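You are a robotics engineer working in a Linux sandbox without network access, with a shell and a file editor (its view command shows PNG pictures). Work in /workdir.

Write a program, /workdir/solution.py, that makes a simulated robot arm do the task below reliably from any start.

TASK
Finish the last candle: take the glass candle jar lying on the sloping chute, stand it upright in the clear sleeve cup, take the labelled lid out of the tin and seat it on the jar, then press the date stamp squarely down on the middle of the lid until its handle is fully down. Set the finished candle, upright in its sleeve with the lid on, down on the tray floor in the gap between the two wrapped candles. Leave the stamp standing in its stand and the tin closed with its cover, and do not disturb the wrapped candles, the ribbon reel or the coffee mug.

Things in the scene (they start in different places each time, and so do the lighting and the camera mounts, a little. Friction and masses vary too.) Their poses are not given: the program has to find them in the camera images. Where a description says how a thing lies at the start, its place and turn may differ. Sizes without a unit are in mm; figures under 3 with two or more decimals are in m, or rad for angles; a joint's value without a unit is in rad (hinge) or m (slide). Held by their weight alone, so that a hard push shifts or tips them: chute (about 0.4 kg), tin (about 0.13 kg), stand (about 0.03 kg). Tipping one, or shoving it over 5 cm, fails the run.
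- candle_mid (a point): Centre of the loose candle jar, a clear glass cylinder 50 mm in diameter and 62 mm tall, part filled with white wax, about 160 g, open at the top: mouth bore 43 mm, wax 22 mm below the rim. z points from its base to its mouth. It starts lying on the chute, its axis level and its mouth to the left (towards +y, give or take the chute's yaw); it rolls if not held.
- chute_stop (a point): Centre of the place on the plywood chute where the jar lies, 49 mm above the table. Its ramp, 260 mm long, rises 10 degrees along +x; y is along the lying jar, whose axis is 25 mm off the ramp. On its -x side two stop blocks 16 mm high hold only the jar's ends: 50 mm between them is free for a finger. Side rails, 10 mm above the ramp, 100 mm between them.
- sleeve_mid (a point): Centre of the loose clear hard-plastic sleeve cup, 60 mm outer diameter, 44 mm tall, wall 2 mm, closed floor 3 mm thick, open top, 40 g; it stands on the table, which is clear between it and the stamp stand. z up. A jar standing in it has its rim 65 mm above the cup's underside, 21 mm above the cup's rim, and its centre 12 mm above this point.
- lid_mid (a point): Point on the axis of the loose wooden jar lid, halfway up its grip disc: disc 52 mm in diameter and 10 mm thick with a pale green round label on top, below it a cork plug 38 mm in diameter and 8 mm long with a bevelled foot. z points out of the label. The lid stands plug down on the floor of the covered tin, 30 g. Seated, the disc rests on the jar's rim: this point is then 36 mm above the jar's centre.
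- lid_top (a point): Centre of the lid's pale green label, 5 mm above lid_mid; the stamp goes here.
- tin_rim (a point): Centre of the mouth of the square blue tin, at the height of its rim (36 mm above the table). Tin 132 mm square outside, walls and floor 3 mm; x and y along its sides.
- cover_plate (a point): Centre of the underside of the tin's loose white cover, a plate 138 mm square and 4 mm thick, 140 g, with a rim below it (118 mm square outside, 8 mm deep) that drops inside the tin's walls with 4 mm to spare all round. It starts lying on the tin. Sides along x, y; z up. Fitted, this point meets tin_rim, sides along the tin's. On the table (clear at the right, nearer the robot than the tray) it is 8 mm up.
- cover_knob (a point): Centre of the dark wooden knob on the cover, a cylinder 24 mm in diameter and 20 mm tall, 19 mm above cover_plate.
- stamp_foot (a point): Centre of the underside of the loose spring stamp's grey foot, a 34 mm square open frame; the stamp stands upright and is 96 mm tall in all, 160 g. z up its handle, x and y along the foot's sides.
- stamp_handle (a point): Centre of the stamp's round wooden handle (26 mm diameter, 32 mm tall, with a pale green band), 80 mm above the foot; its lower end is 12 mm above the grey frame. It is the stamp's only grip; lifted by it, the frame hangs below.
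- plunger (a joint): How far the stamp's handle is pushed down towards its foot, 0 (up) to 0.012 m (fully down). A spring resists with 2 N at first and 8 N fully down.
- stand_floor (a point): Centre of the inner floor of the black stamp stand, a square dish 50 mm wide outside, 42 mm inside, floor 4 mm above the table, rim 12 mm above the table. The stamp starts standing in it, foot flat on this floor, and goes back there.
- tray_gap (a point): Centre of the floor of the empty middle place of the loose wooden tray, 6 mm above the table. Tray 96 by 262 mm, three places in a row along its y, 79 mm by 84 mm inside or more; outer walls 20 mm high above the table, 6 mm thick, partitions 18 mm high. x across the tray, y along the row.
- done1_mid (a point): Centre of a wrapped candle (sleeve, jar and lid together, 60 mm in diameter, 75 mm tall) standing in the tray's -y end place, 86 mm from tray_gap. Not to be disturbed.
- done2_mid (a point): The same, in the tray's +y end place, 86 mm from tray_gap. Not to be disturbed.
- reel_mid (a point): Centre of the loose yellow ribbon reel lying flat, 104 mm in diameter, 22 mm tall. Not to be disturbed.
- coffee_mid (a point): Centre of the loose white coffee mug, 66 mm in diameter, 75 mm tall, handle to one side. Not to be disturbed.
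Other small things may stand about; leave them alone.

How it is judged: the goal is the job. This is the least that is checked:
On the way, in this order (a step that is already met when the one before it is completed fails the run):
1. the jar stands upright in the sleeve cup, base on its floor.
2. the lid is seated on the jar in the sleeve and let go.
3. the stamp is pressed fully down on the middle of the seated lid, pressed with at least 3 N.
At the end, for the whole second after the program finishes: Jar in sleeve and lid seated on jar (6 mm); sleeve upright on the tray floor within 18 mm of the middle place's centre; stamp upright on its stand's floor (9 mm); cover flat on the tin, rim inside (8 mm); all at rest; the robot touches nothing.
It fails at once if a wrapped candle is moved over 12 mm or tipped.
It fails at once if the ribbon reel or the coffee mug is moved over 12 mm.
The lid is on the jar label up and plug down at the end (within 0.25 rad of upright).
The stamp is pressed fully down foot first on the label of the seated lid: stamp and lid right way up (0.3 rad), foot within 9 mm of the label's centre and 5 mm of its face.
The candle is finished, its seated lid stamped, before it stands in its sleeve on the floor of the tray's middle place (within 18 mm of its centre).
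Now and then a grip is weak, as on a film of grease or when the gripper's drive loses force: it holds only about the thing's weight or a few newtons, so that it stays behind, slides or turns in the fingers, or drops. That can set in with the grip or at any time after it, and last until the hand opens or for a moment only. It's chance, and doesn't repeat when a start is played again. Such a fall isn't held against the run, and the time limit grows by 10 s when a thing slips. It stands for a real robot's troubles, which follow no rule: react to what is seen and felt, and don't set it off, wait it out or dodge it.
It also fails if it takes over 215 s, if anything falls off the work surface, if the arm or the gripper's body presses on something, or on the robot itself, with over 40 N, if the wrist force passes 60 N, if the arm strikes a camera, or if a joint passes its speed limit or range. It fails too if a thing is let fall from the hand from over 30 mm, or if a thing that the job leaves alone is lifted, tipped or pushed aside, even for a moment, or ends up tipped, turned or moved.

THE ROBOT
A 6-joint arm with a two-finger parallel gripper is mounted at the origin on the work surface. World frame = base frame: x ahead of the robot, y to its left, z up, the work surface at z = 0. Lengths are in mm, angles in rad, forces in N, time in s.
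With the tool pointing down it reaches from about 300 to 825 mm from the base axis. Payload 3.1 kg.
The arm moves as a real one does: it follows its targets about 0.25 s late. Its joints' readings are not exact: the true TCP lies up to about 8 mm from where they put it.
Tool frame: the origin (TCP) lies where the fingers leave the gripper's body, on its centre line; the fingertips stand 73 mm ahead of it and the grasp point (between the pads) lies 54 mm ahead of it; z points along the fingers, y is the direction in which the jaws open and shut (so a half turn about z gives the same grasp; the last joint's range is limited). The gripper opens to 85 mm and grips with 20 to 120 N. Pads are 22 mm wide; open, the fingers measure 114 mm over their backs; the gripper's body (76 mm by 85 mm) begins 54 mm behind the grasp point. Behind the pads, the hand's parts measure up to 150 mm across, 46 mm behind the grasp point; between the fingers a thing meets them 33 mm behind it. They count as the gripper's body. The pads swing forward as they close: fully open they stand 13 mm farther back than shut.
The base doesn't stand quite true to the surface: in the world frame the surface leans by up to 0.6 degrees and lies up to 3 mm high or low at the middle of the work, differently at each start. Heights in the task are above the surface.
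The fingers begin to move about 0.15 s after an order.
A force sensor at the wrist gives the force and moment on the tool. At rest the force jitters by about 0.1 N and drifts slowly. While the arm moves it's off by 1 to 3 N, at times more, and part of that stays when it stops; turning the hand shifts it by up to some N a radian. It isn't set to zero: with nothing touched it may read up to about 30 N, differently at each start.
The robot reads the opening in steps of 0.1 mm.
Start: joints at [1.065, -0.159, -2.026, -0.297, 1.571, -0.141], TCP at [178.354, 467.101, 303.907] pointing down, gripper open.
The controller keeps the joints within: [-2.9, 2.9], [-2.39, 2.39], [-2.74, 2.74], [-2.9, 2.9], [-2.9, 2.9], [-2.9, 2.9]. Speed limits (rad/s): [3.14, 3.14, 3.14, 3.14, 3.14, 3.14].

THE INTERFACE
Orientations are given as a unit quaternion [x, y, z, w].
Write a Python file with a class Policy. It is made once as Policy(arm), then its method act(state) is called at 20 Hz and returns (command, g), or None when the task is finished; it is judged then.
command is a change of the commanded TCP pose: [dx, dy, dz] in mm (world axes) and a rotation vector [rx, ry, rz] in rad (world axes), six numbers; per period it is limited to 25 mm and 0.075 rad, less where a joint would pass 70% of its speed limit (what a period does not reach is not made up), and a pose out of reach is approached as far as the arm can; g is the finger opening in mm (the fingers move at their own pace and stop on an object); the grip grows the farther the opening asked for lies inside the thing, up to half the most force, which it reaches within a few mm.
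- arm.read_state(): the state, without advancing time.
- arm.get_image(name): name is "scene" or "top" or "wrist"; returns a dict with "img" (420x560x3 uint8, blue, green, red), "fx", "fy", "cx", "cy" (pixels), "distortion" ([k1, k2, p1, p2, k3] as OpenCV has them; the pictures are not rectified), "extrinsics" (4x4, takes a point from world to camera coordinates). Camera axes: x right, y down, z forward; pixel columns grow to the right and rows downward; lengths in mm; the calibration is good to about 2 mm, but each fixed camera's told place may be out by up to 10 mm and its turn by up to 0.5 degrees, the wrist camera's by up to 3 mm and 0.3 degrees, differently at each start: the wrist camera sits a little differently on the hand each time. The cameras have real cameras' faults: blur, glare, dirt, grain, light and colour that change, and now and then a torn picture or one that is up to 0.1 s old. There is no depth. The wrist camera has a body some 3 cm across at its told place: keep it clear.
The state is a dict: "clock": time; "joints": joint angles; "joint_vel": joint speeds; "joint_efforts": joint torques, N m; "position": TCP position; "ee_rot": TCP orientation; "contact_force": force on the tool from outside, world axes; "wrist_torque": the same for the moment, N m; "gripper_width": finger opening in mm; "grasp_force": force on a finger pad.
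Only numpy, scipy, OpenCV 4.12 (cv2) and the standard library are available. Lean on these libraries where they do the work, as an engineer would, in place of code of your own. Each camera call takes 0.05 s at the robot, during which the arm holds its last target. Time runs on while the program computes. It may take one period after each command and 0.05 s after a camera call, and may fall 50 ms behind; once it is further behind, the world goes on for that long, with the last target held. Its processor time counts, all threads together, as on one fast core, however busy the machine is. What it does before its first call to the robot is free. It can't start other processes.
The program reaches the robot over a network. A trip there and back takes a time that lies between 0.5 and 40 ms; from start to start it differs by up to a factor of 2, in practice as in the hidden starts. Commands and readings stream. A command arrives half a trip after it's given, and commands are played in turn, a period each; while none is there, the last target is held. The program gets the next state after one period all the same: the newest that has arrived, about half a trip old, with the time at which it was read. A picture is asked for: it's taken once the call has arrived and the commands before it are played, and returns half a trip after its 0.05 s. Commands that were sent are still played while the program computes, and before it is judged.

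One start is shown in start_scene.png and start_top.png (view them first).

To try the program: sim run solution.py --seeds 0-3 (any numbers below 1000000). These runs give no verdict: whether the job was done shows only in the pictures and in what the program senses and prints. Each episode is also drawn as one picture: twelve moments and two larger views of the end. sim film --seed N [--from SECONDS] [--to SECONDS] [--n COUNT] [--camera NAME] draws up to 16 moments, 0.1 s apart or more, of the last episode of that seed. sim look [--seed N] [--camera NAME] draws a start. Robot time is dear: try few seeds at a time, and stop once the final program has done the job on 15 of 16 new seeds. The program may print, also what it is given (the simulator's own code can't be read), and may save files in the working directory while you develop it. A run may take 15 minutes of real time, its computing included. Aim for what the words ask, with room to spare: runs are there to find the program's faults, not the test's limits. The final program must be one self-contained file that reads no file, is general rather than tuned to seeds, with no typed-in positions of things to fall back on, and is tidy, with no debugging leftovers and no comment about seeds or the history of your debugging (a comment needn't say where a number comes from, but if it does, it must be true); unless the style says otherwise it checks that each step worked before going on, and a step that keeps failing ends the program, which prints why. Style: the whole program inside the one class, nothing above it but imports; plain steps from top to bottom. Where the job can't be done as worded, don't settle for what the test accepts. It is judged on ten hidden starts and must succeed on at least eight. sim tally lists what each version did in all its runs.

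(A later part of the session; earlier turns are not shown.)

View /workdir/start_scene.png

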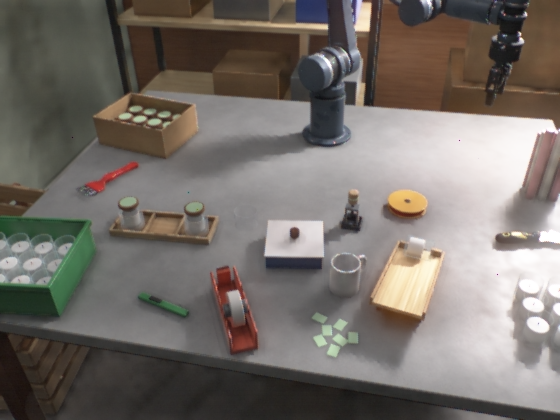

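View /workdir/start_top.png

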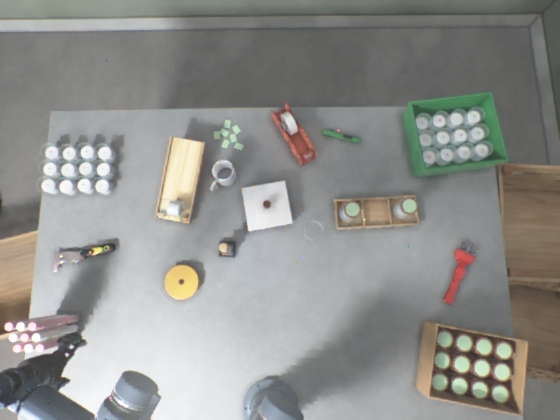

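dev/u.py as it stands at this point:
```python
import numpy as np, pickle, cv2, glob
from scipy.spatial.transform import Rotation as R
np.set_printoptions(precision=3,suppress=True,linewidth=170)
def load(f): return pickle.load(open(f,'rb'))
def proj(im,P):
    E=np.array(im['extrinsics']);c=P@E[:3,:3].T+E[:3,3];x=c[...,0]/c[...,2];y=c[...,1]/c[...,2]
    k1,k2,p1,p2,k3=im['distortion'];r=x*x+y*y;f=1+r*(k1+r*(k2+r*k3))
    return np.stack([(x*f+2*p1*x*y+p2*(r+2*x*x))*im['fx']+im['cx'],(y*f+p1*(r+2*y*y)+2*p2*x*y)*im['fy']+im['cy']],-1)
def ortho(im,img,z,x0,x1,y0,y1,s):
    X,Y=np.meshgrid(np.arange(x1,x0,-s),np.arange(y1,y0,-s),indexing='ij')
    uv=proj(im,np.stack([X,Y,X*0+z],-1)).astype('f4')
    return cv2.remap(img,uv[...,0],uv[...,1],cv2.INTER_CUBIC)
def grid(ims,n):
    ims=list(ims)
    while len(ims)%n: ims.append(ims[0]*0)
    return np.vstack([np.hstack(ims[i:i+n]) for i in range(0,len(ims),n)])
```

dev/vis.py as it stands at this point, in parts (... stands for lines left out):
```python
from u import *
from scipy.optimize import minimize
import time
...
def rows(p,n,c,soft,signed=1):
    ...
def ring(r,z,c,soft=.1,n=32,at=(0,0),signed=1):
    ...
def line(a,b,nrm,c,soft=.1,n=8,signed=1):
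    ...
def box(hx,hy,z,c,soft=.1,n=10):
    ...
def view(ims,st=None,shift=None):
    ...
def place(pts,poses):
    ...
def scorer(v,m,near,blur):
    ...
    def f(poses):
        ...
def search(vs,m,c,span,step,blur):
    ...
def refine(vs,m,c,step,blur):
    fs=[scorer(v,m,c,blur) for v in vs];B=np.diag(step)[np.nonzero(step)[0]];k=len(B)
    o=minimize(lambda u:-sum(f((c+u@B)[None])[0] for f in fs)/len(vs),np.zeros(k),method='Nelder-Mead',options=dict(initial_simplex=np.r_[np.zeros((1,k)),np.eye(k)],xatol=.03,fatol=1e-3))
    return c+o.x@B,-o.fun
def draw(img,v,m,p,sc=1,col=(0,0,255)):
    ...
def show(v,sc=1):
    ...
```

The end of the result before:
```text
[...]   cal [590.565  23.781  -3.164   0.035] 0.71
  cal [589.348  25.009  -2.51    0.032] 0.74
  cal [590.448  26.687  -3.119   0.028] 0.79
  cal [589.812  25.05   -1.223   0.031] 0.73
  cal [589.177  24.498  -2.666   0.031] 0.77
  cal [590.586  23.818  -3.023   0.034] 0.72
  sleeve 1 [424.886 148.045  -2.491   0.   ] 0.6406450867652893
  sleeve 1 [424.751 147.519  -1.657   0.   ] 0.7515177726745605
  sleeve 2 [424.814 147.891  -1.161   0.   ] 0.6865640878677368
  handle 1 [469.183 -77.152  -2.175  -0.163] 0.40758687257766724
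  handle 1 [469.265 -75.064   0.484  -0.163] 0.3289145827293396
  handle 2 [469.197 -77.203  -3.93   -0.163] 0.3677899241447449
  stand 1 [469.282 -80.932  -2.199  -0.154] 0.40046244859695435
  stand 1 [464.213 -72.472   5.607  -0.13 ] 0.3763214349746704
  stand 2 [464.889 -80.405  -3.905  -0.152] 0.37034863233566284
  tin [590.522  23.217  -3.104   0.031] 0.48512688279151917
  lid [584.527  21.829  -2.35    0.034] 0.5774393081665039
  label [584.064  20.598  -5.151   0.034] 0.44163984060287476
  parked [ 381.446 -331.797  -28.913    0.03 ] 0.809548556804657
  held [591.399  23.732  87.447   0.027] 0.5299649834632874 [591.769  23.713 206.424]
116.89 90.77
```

```bash
cd /workdir; cat > solution.py <<'E'
import cv2
import numpy as np
from scipy.optimize import minimize
from scipy.spatial.transform import Rotation


class Policy:
    """Finishes the last candle.

    Lengths are in mm. A thing's pose is [x, y, z, yaw] of the middle of its underside.
    The hand's pose is [x, y, z, yaw, roll, tilt] of the point where the shut fingertips meet.
    Methods that take time are generators of commands. A failed check raises RuntimeError.
    """

    PERIOD = 0.05
    TRIES = 4
    TIP = 73.0              # from the TCP to the shut fingertips
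    OPEN = 85.0
    YAW = np.pi / 2         # the hand's usual turn: jaws along x, camera to the left
    LOOK_HEIGHT = 130.0     # of the fingertips, clear of everything on the table
    HEADROOM = 18.0         # under a carried thing
    TOUCH_FORCE = 3.0
    PRESS_FORCE = 12.0      # more than the stamp's spring and weight together
    STROKE = 12.0
    RAMP = np.radians(10)

    # half length, half width, height
    SIZE = {"jar": (25, 25, 62), "lying jar": (31, 25, 50), "sleeve": (30, 30, 44),
            "lid": (26, 26, 18), "candle": (30, 30, 75), "cover": (69, 69, 37),
            "tin": (66, 66, 36), "stamp": (17, 17, 96), "lying stamp": (80, 17, 34),
            "stand": (25, 25, 12), "tray": (48, 131, 20), "chute": (130, 55, 40),
            "reel": (52, 52, 22)}
    # width between the pads, height of the fingertips above the underside, extra opening
    GRIP = {"jar": (50, 47, 18), "lid": (52, 10, 12), "cover": (24, 17, 24),
            "stamp": (26, 72, 24), "candle": (60, 32, 18)}
    # lying things: height of the axis, length from the grip to the underside
    LYING = {"jar": (25, 31), "stamp": (17, 80)}
    # what a thing may stand on, and how far its underside then is above that one's
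    SEATS = {"jar": {"sleeve": 3}, "lid": {"jar": 54, "tin": 3}, "cover": {"tin": 28},
             "stamp": {"stand": 4, "lid": 18}, "candle": {"tray": 6}, "lying jar": {"chute": 24}}
    # the turn after which a thing looks the same; round things are not listed
    SYMMETRY = {"cover": np.pi / 2, "tin": np.pi / 2, "stand": np.pi / 2, "stamp": np.pi / 2,
                "tray": np.pi, "chute": 2 * np.pi, "lying jar": 2 * np.pi,
                "lying stamp": 2 * np.pi}
    LARGE = ("cover", "tin", "tray", "chute")   # their size in a picture gives their height
    MATCH = 0.3             # least outline score that counts as seeing a thing

    def __init__(self, arm):
        self.arm = arm
        self.state = None
        self.hand = None                    # commanded pose
        self.opening = self.OPEN
        self.outlines = self.make_outlines()
        self.pose = {}                      # where each thing is believed to be
        self.table_points = []
        self.clutter = None
        self.camera_fix = np.eye(4)
        self.held = None                    # name of the thing in the hand
        self.held_width = None
        self.in_hand = None                 # its frame in the tool frame
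        self.home = None
        self.steps = self.job()

    def act(self, state):
        self.state = state
        return next(self.steps, None)

    # ------------------------------------------------------------------ the job

    def job(self):
        try:
            for step in (self.survey, self.open_tin, self.put_jar_in_sleeve, self.seat_lid,
                         self.stamp_lid, self.return_stamp, self.close_tin,
                         self.put_candle_in_tray):
                yield from self.attempt(step)
            print("The candle is finished.")
        except RuntimeError as why:
            print(f"Giving up: {why}")

    def attempt(self, step):
        for _ in range(self.TRIES):
            try:
                yield from step()
                return
            except RuntimeError as why:
                print(f"{self.state['clock']:.0f} s, {step.__name__}: {why}")
            yield from self.free_hand()
        raise RuntimeError(f"{step.__name__} failed {self.TRIES} times")

    def survey(self):
        if self.hand is None:
            tool = self.tool_frame()
            self.hand = np.r_[tool[:3, 3] + self.TIP * tool[:3, 2], self.yaw_of(tool), 0, 0]
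            self.home = self.hand.copy()
        else:
            yield from self.go_to(self.home)
        self.pose = {}
        self.calibrate_wrist_camera()
        top = self.photo("top")
        for name, turn in (("cover", 0.8), ("tray", 0.6), ("chute", 0.6), ("reel", 0),
                           ("stamp in stand", 0.8)):
            pose, score = self.scan_table(top, name, turn)[0]
            if score < self.MATCH:
                raise RuntimeError(f"the top camera does not show the {name}")
            self.pose[name.split()[0]] = pose
        self.pose["tin"] = self.pose["cover"] - [0, 0, 28, 0]
        self.pose["stand"] = self.pose["stamp"] - [0, 0, 4, 0]
        self.clutter = self.find_clutter(top)
        yield from self.search_table(top, ["sleeve"])

    def open_tin(self):
        yield from self.locate("cover")
        if self.seat_under("cover", self.pose["cover"])[0] == "tin":
            spot = self.free_spot("cover", self.frame(self.pose["tray"]) @ [-200, 0, 0, 1])
            yield from self.pick("cover")
            yield from self.place(spot)
            yield from self.locate("cover")
        if self.apart("cover", "tin") < 200:
            raise RuntimeError("the cover is still at the tin")
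        yield from self.locate("tray")

    def put_jar_in_sleeve(self):
        if "jar" not in self.pose and "lying jar" not in self.pose:
            yield from self.find_jar_on_chute()
            yield from self.stand_up("jar")
        yield from self.locate_upright("jar")
        if self.apart("jar", "sleeve") > 6:
            yield from self.locate("sleeve")
            yield from self.locate("jar")
            yield from self.pick("jar")
            yield from self.place(self.seat_on("jar", "sleeve"), depth=41)
            yield from self.locate_upright("jar")
        if self.apart("jar", "sleeve") > 6:
            raise RuntimeError("the jar is not in the sleeve")

    def seat_lid(self):
        if "lid" in self.pose:
            yield from self.locate("jar")
        else:
            view = yield from self.locate("tin")
            self.pose["lid"] = self.seat_on("lid", "tin")
        yield from self.locate("lid")
        yield from self.pick("lid")
        yield from self.place(self.seat_on("lid", "jar"), depth=8)
        yield from self.locate("lid")
        if self.apart("lid", "jar") > 4.5:
            raise RuntimeError("the lid is not on the jar")

    def stamp_lid(self):
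        yield from self.locate_upright("stamp")
        if self.apart("stamp", "stand") < 15:
            yield from self.locate("stand")
        yield from self.pick("stamp")
        label = self.seat_on("stamp", "lid")
        label[3] = self.pose["stamp"][3]
        yield from self.carry(label)
        touching = self.hand_for(label)
        yield from self.move(touching + [0, 0, 5, 0, 0, 0])
        yield from self.settle()
        force = yield from self.descend(touching[2] - self.STROKE - 8, self.PRESS_FORCE, speed=10)
        stroke = touching[2] - self.tip_height()
        yield from self.move(touching + [0, 0, 10, 0, 0, 0], speed=60)
        slide = yield from self.check_hold()
        if force < self.PRESS_FORCE or stroke + min(slide, 0) < self.STROKE - 3 or abs(slide) > 3:
            yield from self.place(self.seat_on("stamp", "stand"), depth=8)
            raise RuntimeError(f"the press fell short: {force:.0f} N over {stroke:.0f} mm")

    def return_stamp(self):
        if self.held is None:
            yield from self.locate("stand")
            yield from self.locate_upright("stamp")
            yield from self.pick("stamp")
        yield from self.place(self.seat_on("stamp", "stand"), depth=8)
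        yield from self.locate("stamp")
        if self.apart("stamp", "stand") > 6:
            raise RuntimeError("the stamp is not in its stand")

    def close_tin(self):
        yield from self.locate("cover")
        yield from self.pick("cover")
        seat = self.seat_on("cover", "tin")
        yield from self.place(seat, depth=8)
        yield from self.locate("cover")
        if self.apart("cover", "tin") > 6.5 or self.pose["cover"][2] - seat[2] > 3:
            raise RuntimeError("the cover does not lie flat on the tin")

    def put_candle_in_tray(self):
        if "candle" not in self.pose:
            self.pose["candle"] = self.pose.pop("sleeve")
            del self.pose["jar"], self.pose["lid"]
        yield from self.locate("candle")
        yield from self.pick("candle")
        yield from self.place(self.seat_on("candle", "tray"), depth=14)
        yield from self.locate("candle")
        if self.apart("candle", "tray") > 12:
            raise RuntimeError("the candle is not in the tray's middle place")

    # ------------------------------------------------------------------ handling

    def find_jar_on_chute(self):
        view = yield from self.locate("chute", offset=-100)
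        chute = self.pose["chute"]
        stop = np.r_[(self.frame(chute) @ [-100, 0, 24, 1])[:3], chute[3] + np.pi / 2]
        pose, score = self.fit(view, "lying jar", stop, (20, 20, 0, 0.2))
        if score < self.MATCH:
            raise RuntimeError("the jar is not on the chute")
        self.pose["lying jar"] = pose

    def locate_upright(self, name):
        yield from self.locate(name)
        if name not in self.pose:
            yield from self.stand_up(name)
            yield from self.locate(name)
        if name not in self.pose:
            raise RuntimeError(f"the {name} fell over")

    def stand_up(self, name):
        """Grips a lying thing with the hand leaning towards its top, and swings it upright."""
        pose = self.pose["lying " + name]
        width = self.GRIP[name][0]
        axis_height, length = self.LYING[name]
        bearing = np.arctan2(pose[1], pose[0])
        yaw = bearing + np.clip(self.wrap(pose[3] - bearing), -2.7, 2.5)
        lean = 0.78 - 0.25 * max(0, -np.cos(yaw - bearing))     # keeps the wrist off the table
        roll = 0
        if self.seat_under("lying " + name, pose)[0] == "chute":
            roll = -self.RAMP * np.sin(yaw - self.pose["chute"][3])
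        grip = np.r_[pose[:2], pose[2] + axis_height, yaw, roll, -lean]
        ahead = np.r_[self.rotation(grip).apply([0, 0, 1]), 0, 0, 0]
        grip += (8 + self.setback(width)) * ahead
        above = grip - 45 * ahead

        self.opening = width + 22
        yield from self.move(np.r_[above[:2], self.hand[2], above[3:]], tolerance=20)
        yield from self.move(above, speed=200)
        yield from self.move(grip, speed=80, tolerance=1.5)
        standing = self.frame(np.r_[pose[:3], yaw])
        standing[:3, :3] = standing[:3, :3] @ Rotation.from_euler("xy", [roll, np.pi / 2]).as_matrix()
        standing[:3, :3] = Rotation.from_euler("ZXY", [yaw, roll, np.pi / 2]).as_matrix()
        standing[:3, 3] += [0, 0, axis_height] - length * standing[:3, 2]
        yield from self.grasp(name, standing)
        del self.pose["lying " + name]
        yield from self.lift()

        spot = self.free_spot(name, (pose[:2] + self.pose["sleeve"][:2]) / 2, leaning=True)
        height = max(grip[2] + 20, self.height_under(pose[None, :2], length + 30)[0]) + length
        yield from self.move(np.r_[grip[:2], height, grip[3:]], speed=120, tolerance=20)
        yield from self.move(np.r_[grip[:2], height, self.YAW, 0, 0], tolerance=None)
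        yield from self.move(np.r_[grip[:2], height, self.YAW, 0, np.pi / 2 - lean], tolerance=None)
        yield from self.place(spot)

    def pick(self, name):
        pose = self.pose[name]
        width, tips, extra = self.GRIP[name]
        self.opening = width + extra
        yaw = self.roomy_yaw(name)
        if name not in self.SYMMETRY:
            pose[3] = yaw - self.YAW
        grip = np.r_[pose[:2], pose[2] + tips - self.setback(width), yaw, 0, 0]
        above = np.r_[pose[:2], max(pose[2] + self.SIZE[name][2] + 12, 50), yaw, 0, 0]
        if np.abs(self.hand - above)[[0, 1, 3]] @ [1, 1, 100] > 25:
            yield from self.move(np.r_[above[:2], self.hand[2], above[3:]], tolerance=10)
        yield from self.move(above, speed=200, tolerance=15)
        yield from self.move(grip, speed=80, tolerance=0.7)
        yield from self.grasp(name, self.frame(pose))
        yield from self.lift()

    def grasp(self, name, frame):
        width = self.GRIP[name][0]
        yield from self.set_fingers(width - 12)
        if abs(self.state["gripper_width"] - width + 1) > 5:
            raise RuntimeError(f"the fingers missed the {name}")
        self.held, self.held_width = name, self.state["gripper_width"]
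        self.in_hand = np.linalg.inv(self.tool_frame()) @ frame
        shift, score = self.fit(self.view_of_held(), name, np.zeros(4), (6, 6, 0, 0))
        if score > self.MATCH:
            self.in_hand = self.in_hand @ self.frame(shift)
        self.pose.pop(name, None)

    def lift(self):
        yield from self.move(self.hand + [0, 0, 12, 0, 0, 0], speed=60, tolerance=None)
        slide = yield from self.check_hold()
        if abs(slide) > 3:
            raise RuntimeError(f"the {self.held} slides in the fingers")

    def check_hold(self):
        """Looks at the held thing, notes where it now sits and returns how far it slid down."""
        yield from self.settle(speed=0.05)
        shift, score = self.fit(self.view_of_held(), self.held, np.zeros(4), (0, 0, 24, 0))
        if score < 0.6 * self.MATCH:
            raise RuntimeError(f"the {self.held} is askew in the fingers")
        if abs(shift[2]) > 1.5:
            self.in_hand = self.in_hand @ self.frame(shift)
        return -shift[2]

    def carry(self, goal, depth=0):
        """Takes the held thing to above the goal, no higher than the things on the way demand."""
        start, end = self.hand, self.hand_for(goal)
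        hang = end[2] - goal[2]
        path = np.linspace(start, end, 2 + int(np.hypot(*(end - start)[:2]) / 10))
        radius = np.hypot(*self.SIZE[self.held][:2]) + 20
        floor = self.height_under(path[:, :2], radius)
        if end[5] > 0.1:    # the leaning hand reaches out beside the thing, higher up
            floor = np.maximum(floor, self.height_under(path[:, :2] - [0, 70], 75) - 25)
        floor[-1] = max(floor[-1], goal[2] + depth)
        gaps = np.linalg.norm(path[:, None, :2] - path[None, :, :2], axis=2)
        floor[0] = max(floor[0], start[2] - hang - self.HEADROOM)
        path[:, 2] = (floor - gaps).max(axis=1) + self.HEADROOM + hang
        yield from self.move(*path, speed=170, tolerance=10)
        yield from self.check_hold()

    def place(self, goal, depth=0):
        """Sets the held thing down by touch; it has to sink `depth` past a rim to get there."""
        yield from self.carry(goal, depth)
        end = self.hand_for(goal)
        for dx, dy in ((0, 0), (2.5, 0), (0, 2.5), (-2.5, 0), (0, -2.5)):
            yield from self.move(end + [dx, dy, depth + 6, 0, 0, 0], speed=100, tolerance=1)
            yield from self.descend(end[2] - 12, self.TOUCH_FORCE)
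            short = self.tip_height() - end[2]
            if depth == 0 or short < max(4.5, depth / 2):
                yield from self.release(goal)
                return
            yield from self.move(self.hand + [0, 0, 8, 0, 0, 0], speed=60)
        raise RuntimeError(f"the {self.held} stops {short:.0f} mm short of its place")

    def release(self, pose):
        name, self.held = self.held, None
        self.pose[name] = np.array(pose)
        yield from self.move(np.r_[self.hand[:2], self.tip_height(), self.hand[3:]], tolerance=None)
        yield from self.set_fingers(self.GRIP[name][0] + self.GRIP[name][2])

    def free_hand(self):
        """After a failure: sets down whatever is still held, right where it is if it can stand there."""
        try:
            if self.held:
                pose = self.held_pose()
                rest = self.seat_under(self.held, pose)[1]
                if pose[2] - rest > 16 and self.height_under(pose[None, :2], self.SIZE[self.held][0])[0] > 12:
                    yield from self.place(self.free_spot(self.held, pose))
                else:
                    yield from self.descend(self.hand[2] - (pose[2] - rest) - 4, self.TOUCH_FORCE)
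                    yield from self.release(np.r_[pose[:2], rest, pose[3]])
        except RuntimeError as why:
            print(f"While setting it down: {why}")
            if self.held:
                yield from self.release(self.held_pose())
        yield from self.set_fingers(max(self.opening, self.state["gripper_width"] + 10))

    def held_pose(self):
        frame = self.tool_frame() @ self.in_hand
        return np.r_[frame[:3, 3], self.yaw_of(frame)]

    def hand_for(self, goal):
        """The hand pose that brings the held thing upright to the goal."""
        up = self.in_hand[:3, 2]
        hand = np.r_[0, 0, 0, self.YAW, 0, np.arctan2(up[0], -up[2])]
        if abs(hand[5]) < 0.1:
            hand[5] = 0
            yaw = self.yaw_of(self.rotation(hand).as_matrix() @ self.in_hand[:3, :3])
            hand[3] += self.wrap(goal[3] - yaw, self.SYMMETRY.get(self.held, np.pi))
        hand[:3] = goal[:3] - self.rotation(hand).apply(self.in_hand[:3, 3] - [0, 0, self.TIP])
        return hand

    # ------------------------------------------------------------------ moving

    def command(self, hand):
        """The command that takes the commanded pose to `hand`."""
        before, after = self.rotation(self.hand), self.rotation(hand)
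        swing = after.apply([0, 0, self.TIP]) - before.apply([0, 0, self.TIP])
        change = np.r_[hand[:3] - self.hand[:3] - swing, (after * before.inv()).as_rotvec()]
        self.hand = np.array(hand)
        return change, self.opening

    def tick(self, hand=None):
        yield self.command(self.hand if hand is None else hand)
        if self.held and self.state["gripper_width"] < self.held_width - 5:
            name, pose = self.held, self.held_pose()
            self.held = None
            self.pose[name] = np.r_[pose[:2], self.seat_under(name, pose)[1], pose[3]]
            raise RuntimeError(f"the {name} slipped out of the fingers")

    def move(self, *poses, speed=300, tolerance=3):
        """Moves smoothly along the poses and waits until the arm is within `tolerance` of the last."""
        path = np.array([self.hand, *poses])
        reach = np.hypot(path[:, 0], path[:, 1]).min()
        speed = min(speed, max(100, 1.3 * (reach - 215)))   # near the base the joints turn fast
        legs = np.diff(path, axis=0)
        times = np.maximum(np.linalg.norm(legs[:, :3], axis=1) / speed,
                           np.linalg.norm(legs[:, 3:], axis=1) / 0.9)
        times = np.r_[0, np.cumsum(times)]
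        count = int(max(times[-1], min(0.35, 3 * times[-1])) / self.PERIOD) + 1
        for share in np.linspace(0, 1, count + 1)[1:]:
            time = times[-1] * share ** 2 * (3 - 2 * share)
            yield from self.tick(np.array([np.interp(time, times, axis) for axis in path.T]))
        for _ in range(20 if tolerance else 0):
            if np.linalg.norm(self.pose_error()[:3]) < tolerance:
                break
            yield from self.tick()

    def wait(self, seconds):
        for _ in range(round(seconds / self.PERIOD)):
            yield from self.tick()

    def settle(self, speed=0.012):
        for waited in range(30):
            if waited > 3 and np.abs(self.state["joint_vel"]).max() < speed:
                break
            yield from self.tick()

    def go_to(self, hand):
        """Backs the empty hand out, takes it over everything to `hand` and comes to rest there."""
        height = max(self.LOOK_HEIGHT, self.height_under(np.linspace(self.hand, hand)[:, :2], 90).max() + 25)
        if self.hand[5] != 0:
            back = np.r_[self.rotation(self.hand).apply([0, 0, -50]), 0, 0, 0]
            yield from self.move(self.hand + back, speed=120, tolerance=None)
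        if self.hand[2] < height - 10:
            far = np.hypot(*(hand - self.hand)[:2]) > 15 or self.hand[5] != 0
            up = np.r_[self.hand[:2], height, self.hand[3:]]
            yield from self.move(up, speed=220, tolerance=25 if far else None)
        self.opening = self.OPEN
        yield from self.move(np.r_[hand[:2], max(hand[2], height), hand[3:]], tolerance=None)
        yield from self.settle()
        if np.linalg.norm(self.pose_error()[:3]) > 3:   # the controller's target is not where we think
            yield from self.wait(0.6)
            yield np.clip(self.pose_error(), [-20] * 3 + [-0.07] * 3, [20] * 3 + [0.07] * 3), self.opening
            yield from self.settle()

    def descend(self, lowest, force, speed=16):
        """Goes down until something pushes back with `force`; returns the force then felt."""
        free = self.state["contact_force"][2]
        while self.hand[2] > lowest:
            yield from self.tick(self.hand - [0, 0, speed * self.PERIOD, 0, 0, 0])
            if self.state["contact_force"][2] - free > force:
                yield from self.wait(0.15)
                if self.state["contact_force"][2] - free > force:
                    break
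        else:
            yield from self.wait(0.3)
        return self.state["contact_force"][2] - free

    def set_fingers(self, opening):
        self.opening = min(opening, self.OPEN)
        yield from self.wait(0.3)
        for _ in range(20):
            before = self.state["gripper_width"]
            yield from self.tick()
            if abs(self.state["gripper_width"] - before) < 0.3:
                break

    def tool_frame(self, state=None):
        state = state or self.state
        frame = np.eye(4)
        frame[:3, :3] = Rotation.from_quat(state["ee_rot"]).as_matrix()
        frame[:3, 3] = state["position"]
        return frame

    def tip_height(self):
        return (self.tool_frame() @ [0, 0, self.TIP, 1])[2]

    def pose_error(self):
        wanted = self.rotation(self.hand)
        turn = wanted * Rotation.from_quat(self.state["ee_rot"]).inv()
        tcp = self.hand[:3] - wanted.apply([0, 0, self.TIP])
        return np.r_[tcp - self.state["position"], turn.as_rotvec()]

    # ------------------------------------------------------------------ what stands where

    def apart(self, one, other):
        if one not in self.pose:
            return np.inf
        return np.hypot(*(self.pose[one] - self.pose[other])[:2])

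    def table_height(self, point):
        """From a plane through the measured points, kept level where they say little."""
        if not self.table_points:
            return 0.0
        points = np.array(self.table_points)
        middle = points.mean(axis=0)
        spread = points - middle
        slope = np.linalg.solve(spread[:, :2].T @ spread[:, :2] + 80 ** 2 * np.eye(2),
                                spread[:, :2].T @ spread[:, 2])
        return middle[2] + slope @ (point[:2] - middle[:2])

    def seat_on(self, name, base):
        return self.pose[base] + [0, 0, self.SEATS[name][base], 0]

    def seat_under(self, name, pose):
        """What the thing would stand on at this place, and at what height."""
        for base in self.SEATS.get(name, ()):
            if base in self.pose and self.distance_to(self.box(base), pose[None, :2])[0] == 0:
                return base, self.seat_on(name, base)[2]
        return "table", self.table_height(pose)

    def box(self, name):
        """[x, y, yaw, half length, half width, top] of a thing."""
        x, y, z, yaw = self.pose[name]
        length, width, height = self.SIZE[name]
        return np.array([x, y, yaw, length, width, z + height])

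    def wrapped_candles(self):
        frame = self.frame(self.pose["tray"])
        return [np.r_[(frame @ [0, side * 86, 0, 1])[:2], self.pose["tray"][3], 30, 30, frame[2, 3] + 81]
                for side in (1, -1)]

    def obstacles(self, but=()):
        return [self.box(name) for name in self.pose if name not in but] + self.wrapped_candles()

    def distance_to(self, box, points):
        local = (points - box[:2]) @ self.frame([0, 0, 0, box[2]])[:2, :2]
        return np.linalg.norm(np.maximum(np.abs(local) - box[3:5], 0), axis=-1)

    def height_under(self, points, radius):
        """The top of the highest thing within `radius` of each point."""
        heights = np.array([self.table_height(point) for point in points])
        for box in self.obstacles():
            heights = np.where(self.distance_to(box, points) < radius, np.maximum(heights, box[5]), heights)
        return heights

    def free_spot(self, name, near, leaning=False):
        """The pose on bare table nearest to `near` that has room for the thing and the hand."""
        points, bare = self.clutter
        radius = np.hypot(*self.SIZE[name][:2])
        room = np.minimum(bare + 15, np.min([self.distance_to(box, points) for box in self.obstacles([name])], axis=0))
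        lack = np.maximum(max(radius + 25, 70) - room, 0)
        for box in self.obstacles([name]) if leaning else ():
            for out, height in ((50, 30), (90, 50), (150, 85)):
                if box[5] > height:
                    lack = np.maximum(lack, 75 - self.distance_to(box, points - [0, out]))
        reach = np.hypot(*points.T)
        cost = np.linalg.norm(points - near[:2], axis=1) + 20 * lack + 1e4 * ((reach < 370) | (reach > 720))
        spot = points[cost.argmin()]
        return np.r_[spot, self.table_height(spot), self.pose[name][3] if name in self.pose else 0]

    def roomy_yaw(self, name):
        """The turn of the hand, close to its usual one, that leaves the fingers most room."""
        pose = self.pose[name]
        tips = pose[2] + self.GRIP[name][1]
        boxes = [box for box in self.obstacles([name, "tin"]) if box[5] > tips]
        tin = self.frame(self.pose["tin"])
        if tin[2, 3] + 36 > tips:
            boxes += [np.r_[(tin @ [x, y, 0, 1])[:2], self.pose["tin"][3], 66 - abs(x), 66 - abs(y), 36]
                      for x, y in ((64.5, 0), (-64.5, 0), (0, 64.5), (0, -64.5))]
        turns = np.linspace(-1.6, 0.8, 25)
        back = self.opening / 2 + 14
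        corners = np.array([(side * out, y, 0) for side in (1, -1) for out in (back - 12, back) for y in (-11, 11)])
        points = self.placed(corners, np.c_[np.tile(pose[:3], (len(turns), 1)), turns])[..., :2]
        room = np.min([self.distance_to(box, points).min(axis=1) for box in boxes] + [np.full(len(turns), 8)], axis=0)
        return self.YAW + turns[np.argmax(room - np.abs(turns))]

    # ------------------------------------------------------------------ finding things

    def look_at(self, name, pose, offset=0):
        """Takes a wrist picture from above the pose."""
        x, y = (self.frame(pose) @ [offset, 0, 0, 1])[:2]
        height = max(self.LOOK_HEIGHT, pose[2] + self.SIZE[name][2] + 40)
        if name in ("tray", "chute"):
            height += 70 if name == "tray" else 30
        yield from self.go_to(np.array([x, y, height, self.YAW, 0, 0]))
        return self.photo("wrist")

    def locate(self, name, offset=0):
        """Measures where a thing is, looking farther and farther from where it should be.

        A thing that has fallen over is noted as "lying <name>".
        """
        forms = [form for form in (name, "lying " + name) if form in self.SIZE]
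        known = next(form for form in forms if form in self.pose)
        guess = self.pose[known]
        view = yield from self.look_at(known, guess, offset)
        if self.measure(view, known, guess):
            return view
        for form in forms:
            self.pose.pop(form, None)
        try:
            found = [(*self.scan(view, form, guess, (130, 110), 3)[0], form) for form in forms]
            pose, score, form = max(found, key=lambda entry: entry[1])
            view = yield from self.look_at(form, pose)
            if not self.measure(view, form, pose):
                yield from self.go_to(self.home)
                view = yield from self.search_table(self.photo("top"), forms)
        except RuntimeError:
            self.pose[known] = guess
            raise
        return view

    def search_table(self, top, forms):
        """Goes through the likeliest places in the top picture with the wrist camera."""
        found = [(pose, score, form) for form in forms for pose, score in self.scan_table(top, form)]
        for pose, _, form in sorted(found, key=lambda entry: -entry[1])[:4]:
            view = yield from self.look_at(form, pose)
            if self.measure(view, form, pose):
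                return view
            if self.measure(view, form, self.scan(view, form, pose, (130, 110), 2)[0][0]):
                return view
        raise RuntimeError(f"the {forms[0]} is nowhere to be seen")

    def measure(self, view, name, guess):
        """Notes the thing's pose if the picture shows it near the guess."""
        guess = np.array(guess)
        large = name in self.LARGE
        turn = 0.2 if name in self.SYMMETRY else 0
        base, guess[2] = self.seat_under(name, guess)
        pose, score = self.fit(view, name, guess, (24, 24, 10 * large, turn))
        if score < self.MATCH:
            return False
        if large and base == "table":
            self.table_points.append(pose[:3])
        self.pose[name] = pose
        return True

    def scan_table(self, top, name, turn=None):
        step = 3 if name == "sleeve" else 6 if name.startswith("stamp") else 8
        return self.scan(top, name, np.array([510, 0, 0, 0]), (260, 480), step, turn)

    def scan(self, view, name, centre, span, step, turn=None):
        """The best matches, well apart, over a wide area: a list of (pose, score)."""
        if turn is None:
            turn = self.SYMMETRY.get(name, 0) / 2
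        heights = {0} | {self.pose[base][2] + up for base, up in self.SEATS.get(name, {}).items()
                         if base in self.pose and up > 10}
        if not self.pose:
            heights = {28}
        size = np.hypot(*np.vstack(self.outlines[name])[:, :2].T).max()
        poses = np.vstack([self.grid([*centre[:2], height, 0], (*span, 0, turn), (step, step, 1, 1.5 * step / size))
                           for height in heights])
        if "tray" in self.pose and name != "tray":
            taken = self.wrapped_candles() + [self.box(other) for other in ("reel", "tray", "chute", "tin", "stand")
                                              if other in self.pose and (name == "sleeve" or other == "reel")]
            poses = poses[np.all([self.distance_to(box, poses[:, :2]) > 10 for box in taken], axis=0)]
        scores = self.scorer(view, name, poses.mean(axis=0), step / 2)(poses)
        found = []
        for _ in range(4):
            best = poses[scores.argmax()]
            found.append((best, scores.max()))
            scores[np.hypot(*(poses - best)[:, :2].T) < 80] = -1
        return found

    def fit(self, view, name, guess, span):
        """The best pose within `span` of the guess, and its score; a span of 0 holds that part fixed."""
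        size = np.hypot(*np.vstack(self.outlines[name])[:, :2].T).max()
        step = 3 if name in self.LARGE else 1.5
        steps = np.array([step, step, 2 * step, 1.5 * step / size])
        poses = self.grid(guess, span, steps)
        start = poses[self.scorer(view, name, guess, step / 1.8)(poses).argmax()]
        score = self.scorer(view, name, start, 0)
        axes = np.diag(steps)[np.nonzero(span)] / 2
        simplex = np.vstack([np.zeros(len(axes)), np.eye(len(axes))])
        best = minimize(lambda u: -score((start + u @ axes)[None])[0], simplex[0], method="Nelder-Mead",
                        options={"initial_simplex": simplex, "xatol": 0.05, "fatol": 1e-3})
        return start + best.x @ axes, -best.fun

    def scorer(self, view, name, near, blur):
        """A function that rates poses from 0 to 1 by the contrast across the thing's outline."""
        image, projection = view
        parts = self.outlines[name]
        edges = np.vstack(parts)
        point, normal, colour, wall, signed = np.split(edges, [3, 6, 9, 10], axis=1)
        ends = np.cumsum([0] + [len(part) for part in parts])
        camera = np.linalg.solve(projection[:, :3], -projection[:, 3])
        focal = np.linalg.norm(np.cross(projection[0, :3], projection[2, :3]))
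        pixel = projection[2] @ [*(near[:3] + point.mean(axis=0)), 1] / focal
        blur = max(blur, 0.9 * pixel)
        image = cv2.GaussianBlur(image, (0, 0), blur / pixel)
        sides = np.vstack([point - 1.3 * blur * normal, point + 1.3 * blur * normal])

        def rate(poses):
            points = self.placed(sides, poses)
            # Where a solid's wall faces the camera, its outline is the wall's lower edge.
            eye = camera[:2] - poses[:, :2]
            cos, sin = np.cos(poses[:, 3]), np.sin(poses[:, 3])
            eye = np.c_[cos * eye[:, 0] + sin * eye[:, 1], cos * eye[:, 1] - sin * eye[:, 0]]
            facing = eye @ normal[:, :2].T > (point * normal).sum(axis=1)
            points[..., 2] -= np.tile(facing * wall.T, 2)
            pixels = cv2.perspectiveTransform(points, projection)
            seen = cv2.remap(image, pixels, None, cv2.INTER_LINEAR, borderValue=(np.nan,) * 3)
            inside, outside = np.split(seen, 2, axis=1)
            contrast = np.nan_to_num(np.einsum("pec,ec->pe", inside - outside, colour.astype(np.float32)))
            contrast = np.where(signed.T > 0, contrast, np.abs(contrast))
            shares = np.add.reduceat(contrast / (1 + np.abs(contrast)), ends[:-1], axis=1) / np.diff(ends)
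            return np.maximum(shares, 0.01).prod(axis=1) ** (1 / len(parts))

        return lambda poses: np.concatenate([rate(poses[i:i + 1000]) for i in range(0, len(poses), 1000)])

    def find_clutter(self, top):
        """Points all over the table, and how far each is from any edge in the top picture."""
        image, projection = top
        x, y = np.mgrid[200:800:5, -550:550:5]
        pixels = cv2.perspectiveTransform(np.float32(np.dstack([x, y, 0 * x])), projection)
        table = cv2.medianBlur(cv2.remap(image, pixels, None, cv2.INTER_LINEAR), 3)
        edges = cv2.morphologyEx(table, cv2.MORPH_GRADIENT, np.ones((3, 3))).max(axis=2) > 0.25
        bare = 5 * cv2.distanceTransform(np.uint8(~edges), cv2.DIST_L2, 5)
        return np.c_[x.ravel(), y.ravel()], bare.ravel()

    # ------------------------------------------------------------------ cameras

    def photo(self, camera):
        """A view: the logarithm of the rectified median of three pictures, and its projection matrix."""
        shots = [self.arm.get_image(camera) for _ in range(3)]
        self.state = self.arm.read_state()
        a, b, c = (shot["img"] for shot in shots)
        median = np.maximum(np.minimum(a, b), np.minimum(np.maximum(a, b), c))
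        shot = shots[-1]
        matrix = np.array([[shot["fx"], 0, shot["cx"]], [0, shot["fy"], shot["cy"]], [0, 0, 1]])
        image = cv2.undistort(np.float32(median), matrix, np.array(shot["distortion"]))
        extrinsics = np.array(shot["extrinsics"])
        if camera == "wrist":
            extrinsics = self.camera_fix @ extrinsics
        return np.log(image + 15), matrix @ extrinsics[:3]

    def view_of_held(self):
        image, projection = self.photo("wrist")
        return image, projection @ self.tool_frame() @ self.in_hand

    def calibrate_wrist_camera(self):
        """Finds how the camera is shifted on the hand from where it sees the open fingers."""
        self.camera_fix = np.eye(4)
        image, projection = self.photo("wrist")
        shift, score = self.fit((image, projection @ self.tool_frame()), "fingers", np.zeros(4), (6, 6, 6, 0))
        if score < self.MATCH:
            raise RuntimeError("the wrist camera does not show the fingers")
        told = np.array(self.arm.get_image("wrist")["extrinsics"]) @ self.tool_frame()
        self.camera_fix = told @ self.frame(shift) @ np.linalg.inv(told)

    @staticmethod
    def make_outlines():
        """For each thing, the parts of its outline in its own frame.

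        A part has a row per point: place, outward normal, the expected step in log blue, green
        and red across it (inverted), the height of the wall below it, and whether the sign counts.
        """
        light, blue, warm = np.ones(3) / 3, np.array([1.0, 0, 0]), np.array([-1.0, 0, 1])
        green = np.array([0, 1.0, -1])

        def part(points, normals, colour, wall=0, signed=True):
            count = len(points)
            return np.c_[points, np.broadcast_to(normals, (count, 3)), np.tile(colour, (count, 1)),
                         np.broadcast_to(wall, count), np.full(count, signed)]

        def ring(radius, z, colour, y=0, count=32, **options):
            angles = np.linspace(0, 2 * np.pi, count, endpoint=False)
            out = np.c_[np.cos(angles), np.sin(angles), 0 * angles]
            return part(radius * out + [0, y, z], out, colour, **options)

        def line(start, end, normal, colour, count=10, **options):
            return part(np.linspace(start, end, count), normal, colour, **options)

        def sides(x0, x1, y, z, colour, **options):
            return np.vstack([line((x0, s * y, z), (x1, s * y, z), (0, s, 0), colour, **options) for s in (1, -1)])

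        def rectangle(x, y, z, colour, **options):
            return np.vstack([sides(-0.9 * x, 0.9 * x, y, z, colour, **options)] +
                             [line((s * x, -0.9 * y, z), (s * x, 0.9 * y, z), (s, 0, 0), colour, **options)
                              for s in (1, -1)])

        def end_face(x, radius, z, out, colour, **options):
            y = np.linspace(-0.85, 0.85, 10) * radius
            up = np.sqrt(radius ** 2 - y ** 2)
            return part(np.c_[np.full(10, x), y, z + up], (out, 0, 0), colour, wall=2 * up, **options)

        def lid(z):
            return [ring(21.2, z, -warm / 0.15), ring(26, z, warm / 0.15, wall=10)]

        handle = ring(13, 96, warm / 0.15, wall=32)
        stand = rectangle(25, 25, 12, -light / 0.15, wall=12)
        slope = np.tan(np.radians(10))
        return {
            "fingers": [np.vstack([line((-8.7, s * 42.7, 57), (7.3, s * 42.7, 57), (0, -s, 0), -light / 0.2),
                                   line((-11.7, s * 42.7, 35), (-11.7, s * 42.7, 53), (0, -s, 0), -light / 0.2),
                                   line((10.3, s * 44.5, 57), (10.3, s * 49, 57), (1, 0, 0), -light / 0.2)])
                        + np.r_[0, 0.3, np.zeros(9)] for s in (1, -1)],
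            "cover": [rectangle(69, 69, 12, blue / 0.1, wall=4)],
            "tin": [rectangle(66, 66, 36, -warm / 0.15, wall=36)],
            "tray": [rectangle(48, 131, 20, warm / 0.1, wall=20),
                     np.vstack([ring(21.2, 81, green / 0.05, y=y, count=16) for y in (86, -86)])],
            "chute": [np.vstack([line((-125, s * 55, 30), (120, s * 55, 30 + 245 * slope), (0, s, 0), warm / 0.1, 24)
                                 for s in (1, -1)]),
                      np.vstack([line((128, -50, 66), (128, 50, 66), (1, 0, 0), warm / 0.1)] +
                                [line((-130, s * 30, 30), (-130, s * 53, 30), (-1, 0, 0), warm / 0.1) for s in (1, -1)])],
            "reel": [ring(52, 22, warm / 0.3, wall=22), ring(8, 22, -light / 0.2, count=12)],
            "sleeve": [ring(30, 44, light / 0.02, count=48), ring(28, 44, -light / 0.02, count=48)],
            "jar": [ring(21.5, 40, light / 0.1, wall=35)],
            "lying jar": [sides(-24, 7, 21.5, 25, blue / 0.1),
                          np.vstack([end_face(9, 21.5, 25, 1, blue / 0.1), end_face(-26, 21.5, 25, -1, blue / 0.1)]),
                          sides(12, 29, 25, 25, light / 0.03, signed=False)],
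            "lid": lid(18),
            "candle": lid(75),
            "stand": [stand],
            "stamp": [handle],
            "stamp in stand": [stand, handle],
            "lying stamp": [np.vstack([sides(-14, 14, 13, 17, warm / 0.15), end_face(16, 13, 17, 1, warm / 0.15),
                                       end_face(-16, 13, 17, -1, warm / 0.15)]),
                            sides(-77, -31, 17, 34, light / 0.08, wall=34, signed=False)],
        }

    # ------------------------------------------------------------------ geometry

    @staticmethod
    def rotation(hand):
        return Rotation.from_euler("ZXY", [hand[3], np.pi + hand[4], hand[5]])

    @staticmethod
    def frame(pose):
        cos, sin = np.cos(pose[3]), np.sin(pose[3])
        return np.array([[cos, -sin, 0, pose[0]], [sin, cos, 0, pose[1]], [0, 0, 1, pose[2]], [0, 0, 0, 1]])

    @staticmethod
    def yaw_of(frame):
        return np.arctan2(frame[1, 0], frame[0, 0])

    @staticmethod
    def wrap(angle, period=2 * np.pi):
        return (angle + period / 2) % period - period / 2

    @staticmethod
    def setback(opening):
        """How far the fingertips stand back from where they are when shut."""
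        return 57 - np.sqrt(57 ** 2 - (opening / 2 - 6) ** 2)

    @staticmethod
    def placed(points, poses):
        """The points moved to each of the poses."""
        x, y, z = np.float32(points).T
        dx, dy, dz, yaw = np.float32(poses).T[:, :, None]
        cos, sin = np.cos(yaw), np.sin(yaw)
        return np.stack([cos * x - sin * y + dx, sin * x + cos * y + dy, z + dz], axis=-1)

    @staticmethod
    def grid(centre, span, steps):
        axes = [middle + step * np.arange(-int(half / step + 0.5), int(half / step + 0.5) + 1)
                for middle, half, step in zip(centre, span, steps)]
        return np.stack(np.meshgrid(*axes), axis=-1).reshape(-1, 4)
E
cat > dev/wrap.py <<'E'
import sys,pickle,time,os,traceback; sys.path.insert(0,'/workdir')
import numpy as np, cv2, solution
np.set_printoptions(precision=2,suppress=True,linewidth=170)
class Policy(solution.Policy):
    verbose=True
    def __init__(s,arm):
        super().__init__(arm); s.log=[];s.fits=[];s.id='%d_%d'%(time.time()%1e6,os.getpid()%1000);s.nsave=0
    def save(s):
        pickle.dump((s.log,s.fits),open('/workdir/dev/data/r_%s.pkl'%s.id,'wb'))
    def act(s,st):
        if not s.log: print('id',s.id)
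        try: r=super().act(st)
        except Exception: traceback.print_exc(file=sys.stdout); r=None
        s.log.append((st,s.hand,s.opening,s.held))
        if r is None or len(s.log)%400==0: s.save()
        return r
    def keep(s,view,name,guess,span,p,q):
        s.fits.append(dict(t=s.state['clock'],img=cv2.convertScaleAbs(cv2.exp(view[0]),beta=-15),P=view[1],name=name,guess=np.array(guess),span=span,pose=np.array(p),score=q,held=s.held))
    def fit(s,view,name,guess,span):
        t=time.process_time();p,q=super().fit(view,name,guess,span);t=time.process_time()-t
        s.keep(view,name,guess,span,p,q)
        if s.verbose: print('%.1f fit %s%s'%(s.state['clock'],'held ' if s.held else '',name),p,'d',p-guess,'q %.2f'%q,'cpu %.2f'%t)
        return p,q
    def scan(s,view,name,centre,span,*a):
        t=time.process_time();f=super().scan(view,name,centre,span,*a);t=time.process_time()-t
        s.keep(view,name,centre,('scan',span,a),*f[0])
        if s.verbose: print('%.1f scan %s'%(s.state['clock'],name),f[0][0],np.array([q for p,q in f]),'cpu %.2f'%t)
        return f
    def descend(s,lowest,force,**k):
        f=yield from super().descend(lowest,force,**k)
        if s.verbose: print('%.1f descend %s short %.1f force %.1f'%(s.state['clock'],s.held,s.tip_height()-lowest-(12 if force<5 else 8),f),s.state['gripper_width'])
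        return f
E
cat > dev/sheet.py <<'E'
import sys;sys.path.insert(0,'/workdir')
from u import *
import solution
S=solution.Policy(None)
def tile(f,pose=None,name=None,w=130,sc=2,out=300):
    pose=f['pose'] if pose is None else pose; name=name or f['name']
    e=np.vstack(S.outlines[name]);P=f['P'];cam=np.linalg.solve(P[:,:3],-P[:,3]);F=S.frame(pose)
    eye=(np.linalg.inv(F)@[*cam,1])[:3];pt=e[:,:3].copy();pt[:,2]-=e[:,9]*(((eye-pt)*e[:,3:6]).sum(1)>0)
    uv=cv2.perspectiveTransform(S.placed(pt,pose[None]),P)[0];c=(uv.max(0)+uv.min(0))/2;h=max(np.ptp(uv,axis=0).max()*.75,40)
    k=out/2/h;A=np.array([[k,0,out/2-k*c[0]],[0,k,out/2-k*c[1]]]);i=f['img'].astype('f4');i=np.clip(i/np.median(i)*105,0,255).astype('u1')
    im=cv2.warpAffine(i,A,(out,out),flags=cv2.INTER_CUBIC)
    for q in uv@A[:,:2].T+A[:,2]: cv2.circle(im,tuple(int(t) for t in q*16),16,(0,0,255),-1,cv2.LINE_AA,4)
    cv2.putText(im,'%.0f %s %.2f'%(f['t'],name,f['score']),(2,14),0,.5,(0,255,255));return im
if __name__=='__main__':
    T=[]
    for a in sys.argv[1].split(','):
      for fn in sorted(glob.glob('data/r_%s*'%a)):
        log,fits=load(fn);T+=[tile(f) for f in fits if len(sys.argv)<3 or eval(sys.argv[2])]
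    cv2.imwrite('a.png',grid(T,6))
E
time sim run dev/wrap.py --seeds 0
```

```text
seed 0: ran (55.36 s, 5.97 s of it while the program computed)
  peaks (forces smoothed over 0.04 s; joint_speed as a share of its limit): {'wrist_N': 3.29, 'joint_speed': 0.4}
  printed:
    id 217769_786
    0.2 fit fingers [-2.25  1.66 -0.51  0.  ] d [-2.25  1.66 -0.51  0.  ] q 0.60 cpu 0.05
    0.4 scan cover [654.    16.    28.    -0.26] [0.69 0.33 0.3  0.29] cpu 0.89
    0.4 scan tray [ 614. -304.    0.    0.] [0.71 0.26 0.25 0.21] cpu 1.55
    0.4 scan chute [590.   288.     0.    -0.26] [0.54 0.43 0.27 0.25] cpu 1.83
    0.4 scan reel [366. 312.   0.   0.] [0.55 0.23 0.19 0.18] cpu 0.07
    0.4 scan stamp in stand [ 516.   -132.      0.      0.27] [0.55 0.36 0.28 0.28] cpu 1.26
    0.4 scan sleeve [756. -66.   0.   0.] [0.09 0.09 0.09 0.09] cpu 1.24
    6.5 fit sleeve [764.76 -54.08   0.     0.  ] d [ 8.76 11.92  0.    0.  ] q 0.13 cpu 0.05
    6.5 scan sleeve [ 786. -106.    0.    0.] [0.17 0.12 0.11 0.08] cpu 0.26
    6.5 fit sleeve [ 785.96 -106.94    0.      0.  ] d [-0.04 -0.94  0.    0.  ] q 0.19 cpu 0.06
    8.3 fit sleeve [624.41 192.02   0.     0.  ] d [-11.59  -8.98   0.     0.  ] q 0.17 cpu 0.05
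    8.3 scan sleeve [626. 193.   0.   0.] [0.16 0.13 0.13 0.11] cpu 0.18
    8.3 fit sleeve [624.38 192.01   0.     0.  ] d [-1.62 -0.99  0.    0.  ] q 0.17 cpu 0.05
    9.9 fit sleeve [452.46 298.59   0.     0.  ] d [20.46  4.59  0.    0.  ] q 0.17 cpu 0.05
    9.9 scan sleeve [544. 226.   0.   0.] [0.14 0.11 0.1  0.09] cpu 0.13
    9.9 fit sleeve [540.4  226.65   0.     0.  ] d [-3.6   0.65  0.    0.  ] q 0.13 cpu 0.05
    12.0 fit sleeve [584.82 -54.23   0.     0.  ] d [-15.18   5.77   0.     0.  ] q 0.08 cpu 0.03
    12.0 scan sleeve [ 672. -162.    0.    0.] [0.12 0.11 0.1  0.09] cpu 0.10
    12.0 fit sleeve [ 672.33 -162.09    0.      0.  ] d [ 0.33 -0.09  0.    0.  ] q 0.15 cpu 0.02
    12 s, survey: the sleeve is nowhere to be seen
    15.4 fit fingers [-2.75  1.58  0.37  0.  ] d [-2.75  1.58  0.37  0.  ] q 0.61 cpu 0.02
    15.6 scan cover [654.    16.    28.    -0.26] [0.7  0.33 0.3  0.29] cpu 0.58
    15.6 scan tray [ 614. -304.    0.    0.] [0.71 0.26 0.25 0.21] cpu 1.01
    15.6 scan chute [590.   288.     0.    -0.26] [0.54 0.43 0.28 0.25] cpu 1.02
    15.6 scan reel [366. 312.   0.   0.] [0.55 0.23 0.19 0.18] cpu 0.03
    15.6 scan stamp in stand [ 516.   -132.      0.      0.27] [0.55 0.36 0.28 0.28] cpu 0.60
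    15.6 scan sleeve [ 762. -126.    0.    0.] [0.09 0.09 0.09 0.09] cpu 0.38
    20.3 fit sleeve [ 785.18 -103.16    0.      0.  ] d [23.18 22.84  0.    0.  ] q 0.13 cpu 0.03
    20.3 scan sleeve [ 782. -102.    0.    0.] [0.15 0.15 0.13 0.12] cpu 0.10
    20.3 fit sleeve [ 785.47 -102.52    0.      0.  ] d [ 3.47 -0.52  0.    0.  ] q 0.14 cpu 0.02
    22.2 fit sleeve [624.38 192.24   0.     0.  ] d [-11.62  -8.76   0.     0.  ] q 0.19 cpu 0.04
    22.2 scan sleeve [626. 193.   0.   0.] [0.17 0.13 0.1  0.1 ] cpu 0.10
    22.2 fit sleeve [624.34 192.24   0.     0.  ] d [-1.66 -0.76  0.    0.  ] q 0.19 cpu 0.02
    24.1 fit sleeve [687.03 -88.48   0.     0.  ] d [ 6.03 -7.48  0.    0.  ] q 0.10 cpu 0.02
    24.1 scan sleeve [ 789. -105.    0.    0.] [0.16 0.11 0.1  0.09] cpu 0.11
    24.1 fit sleeve [ 782.67 -108.2     0.      0.  ] d [-6.33 -3.2   0.    0.  ] q 0.17 cpu 0.03
    26.5 fit sleeve [452.57 298.77   0.     0.  ] d [20.57  4.77  0.    0.  ] q 0.17 cpu 0.04
    26.5 scan sleeve [530. 194.   0.   0.] [0.14 0.13 0.11 0.11] cpu 0.07
    26.5 fit sleeve [528.51 193.47   0.     0.  ] d [-1.49 -0.53  0.    0.  ] q 0.16 cpu 0.02
    26 s, survey: the sleeve is nowhere to be seen
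    28.9 fit fingers [-2.73  1.62  0.25  0.  ] d [-2.73  1.62  0.25  0.  ] q 0.61 cpu 0.03
    29.1 scan cover [654.    16.    28.    -0.26] [0.69 0.33 0.3  0.29] cpu 0.34
    29.1 scan tray [ 614. -304.    0.    0.] [0.71 0.26 0.25 0.21] cpu 0.76
    29.1 scan chute [590.   288.     0.    -0.26] [0.54 0.43 0.27 0.25] cpu 0.93
    29.1 scan reel [366. 312.   0.   0.] [0.55 0.23 0.19 0.18] cpu 0.04
    29.1 scan stamp in stand [ 516.   -132.      0.      0.27] [0.54 0.36 0.28 0.28] cpu 0.65
    29.1 scan sleeve [756. -66.   0.   0.] [0.09 0.09 0.09 0.09] cpu 0.40
    33.4 fit sleeve [780.18 -45.29   0.     0.  ] d [24.18 20.71  0.    0.  ] q 0.15 cpu 0.02
    33.4 scan sleeve [ 786. -106.    0.    0.] [0.16 0.1  0.09 0.08] cpu 0.10
    33.4 fit sleeve [ 785.97 -105.79    0.      0.  ] d [-0.03  0.21  0.    0.  ] q 0.17 cpu 0.02
    35.3 fit sleeve [624.3  192.27   0.     0.  ] d [-11.7   -8.73   0.     0.  ] q 0.18 cpu 0.02
    35.3 scan sleeve [626. 193.   0.   0.] [0.17 0.13 0.12 0.1 ] cpu 0.09
    35.3 fit sleeve [624.32 192.29   0.     0.  ] d [-1.68 -0.71  0.    0.  ] q 0.18 cpu 0.02
    36.9 fit sleeve [452.61 298.85   0.     0.  ] d [20.61  4.85  0.    0.  ] q 0.17 cpu 0.03
    36.9 scan sleeve [546. 226.   0.   0.] [0.13 0.13 0.11 0.1 ] cpu 0.07
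    36.9 fit sleeve [544.94 226.1    0.     0.  ] d [-1.06  0.1   0.    0.  ] q 0.13 cpu 0.02
    39.1 fit sleeve [584.94 -55.27   0.     0.  ] d [-15.06   4.73   0.     0.  ] q 0.08 cpu 0.02
    39.1 scan sleeve [ 672. -162.    0.    0.] [0.11 0.1  0.1  0.1 ] cpu 0.09
    39.1 fit sleeve [ 681.18 -173.93    0.      0.  ] d [  9.18 -11.93   0.     0.  ] q 0.11 cpu 0.03
    39 s, survey: the sleeve is nowhere to be seen
    42.5 fit fingers [-2.75  1.58  0.41  0.  ] d [-2.75  1.58  0.41  0.  ] q 0.61 cpu 0.02
    42.7 scan cover [654.    16.    28.    -0.26] [0.69 0.33 0.3  0.29] cpu 0.53
    42.7 scan tray [ 614. -304.    0.    0.] [0.71 0.26 0.24 0.21] cpu 1.00
    42.7 scan chute [590.   288.     0.    -0.26] [0.54 0.43 0.27 0.25] cpu 1.11
    42.7 scan reel [366. 312.   0.   0.] [0.55 0.23 0.19 0.18] cpu 0.04
    42.7 scan stamp in stand [ 516.   -132.      0.      0.27] [0.54 0.36 0.28 0.28] cpu 0.80
    42.7 scan sleeve [756. -66.   0.   0.] [0.09 0.09 0.09 0.09] cpu 0.52
    48.0 fit sleeve [764.73 -53.81   0.     0.  ] d [ 8.73 12.19  0.    0.  ] q 0.14 cpu 0.02
    48.0 scan sleeve [ 786. -106.    0.    0.] [0.17 0.12 0.11 0.08] cpu 0.09
    48.0 fit sleeve [ 786.31 -105.63    0.      0.  ] d [0.31 0.37 0.   0.  ] q 0.19 cpu 0.02
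    49.8 fit sleeve [624.31 192.28   0.     0.  ] d [-11.69  -8.72   0.     0.  ] q 0.18 cpu 0.02
    49.8 scan sleeve [626. 193.   0.   0.] [0.17 0.13 0.11 0.1 ] cpu 0.07
    49.8 fit sleeve [624.3  192.28   0.     0.  ] d [-1.7  -0.72  0.    0.  ] q 0.18 cpu 0.02
    51.5 fit sleeve [584.95 -53.95   0.     0.  ] d [-15.05   6.05   0.     0.  ] q 0.08 cpu 0.04
    51.5 scan sleeve [ 672. -162.    0.    0.] [0.11 0.11 0.1  0.09] cpu 0.07
    51.5 fit sleeve [ 667.27 -149.83    0.      0.  ] d [-4.73 12.17  0.    0.  ] q 0.11 cpu 0.02
    53.6 fit sleeve [452.81 298.69   0.     0.  ] d [20.81  4.69  0.    0.  ] q 0.16 cpu 0.02
    53.6 scan sleeve [546. 226.   0.   0.] [0.14 0.13 0.11 0.09] cpu 0.05
    53.6 fit sleeve [539.99 227.03   0.     0.  ] d [-6.01  1.03  0.    0.  ] q 0.12 cpu 0.02
    54 s, survey: the sleeve is nowhere to be seen
    Giving up: survey failed 4 times
seed 0 drawn, picture: /workdir/pics/film_15_0.png
1 run

real	3m16.251s
user	0m0.123s
sys	0m0.029s
```

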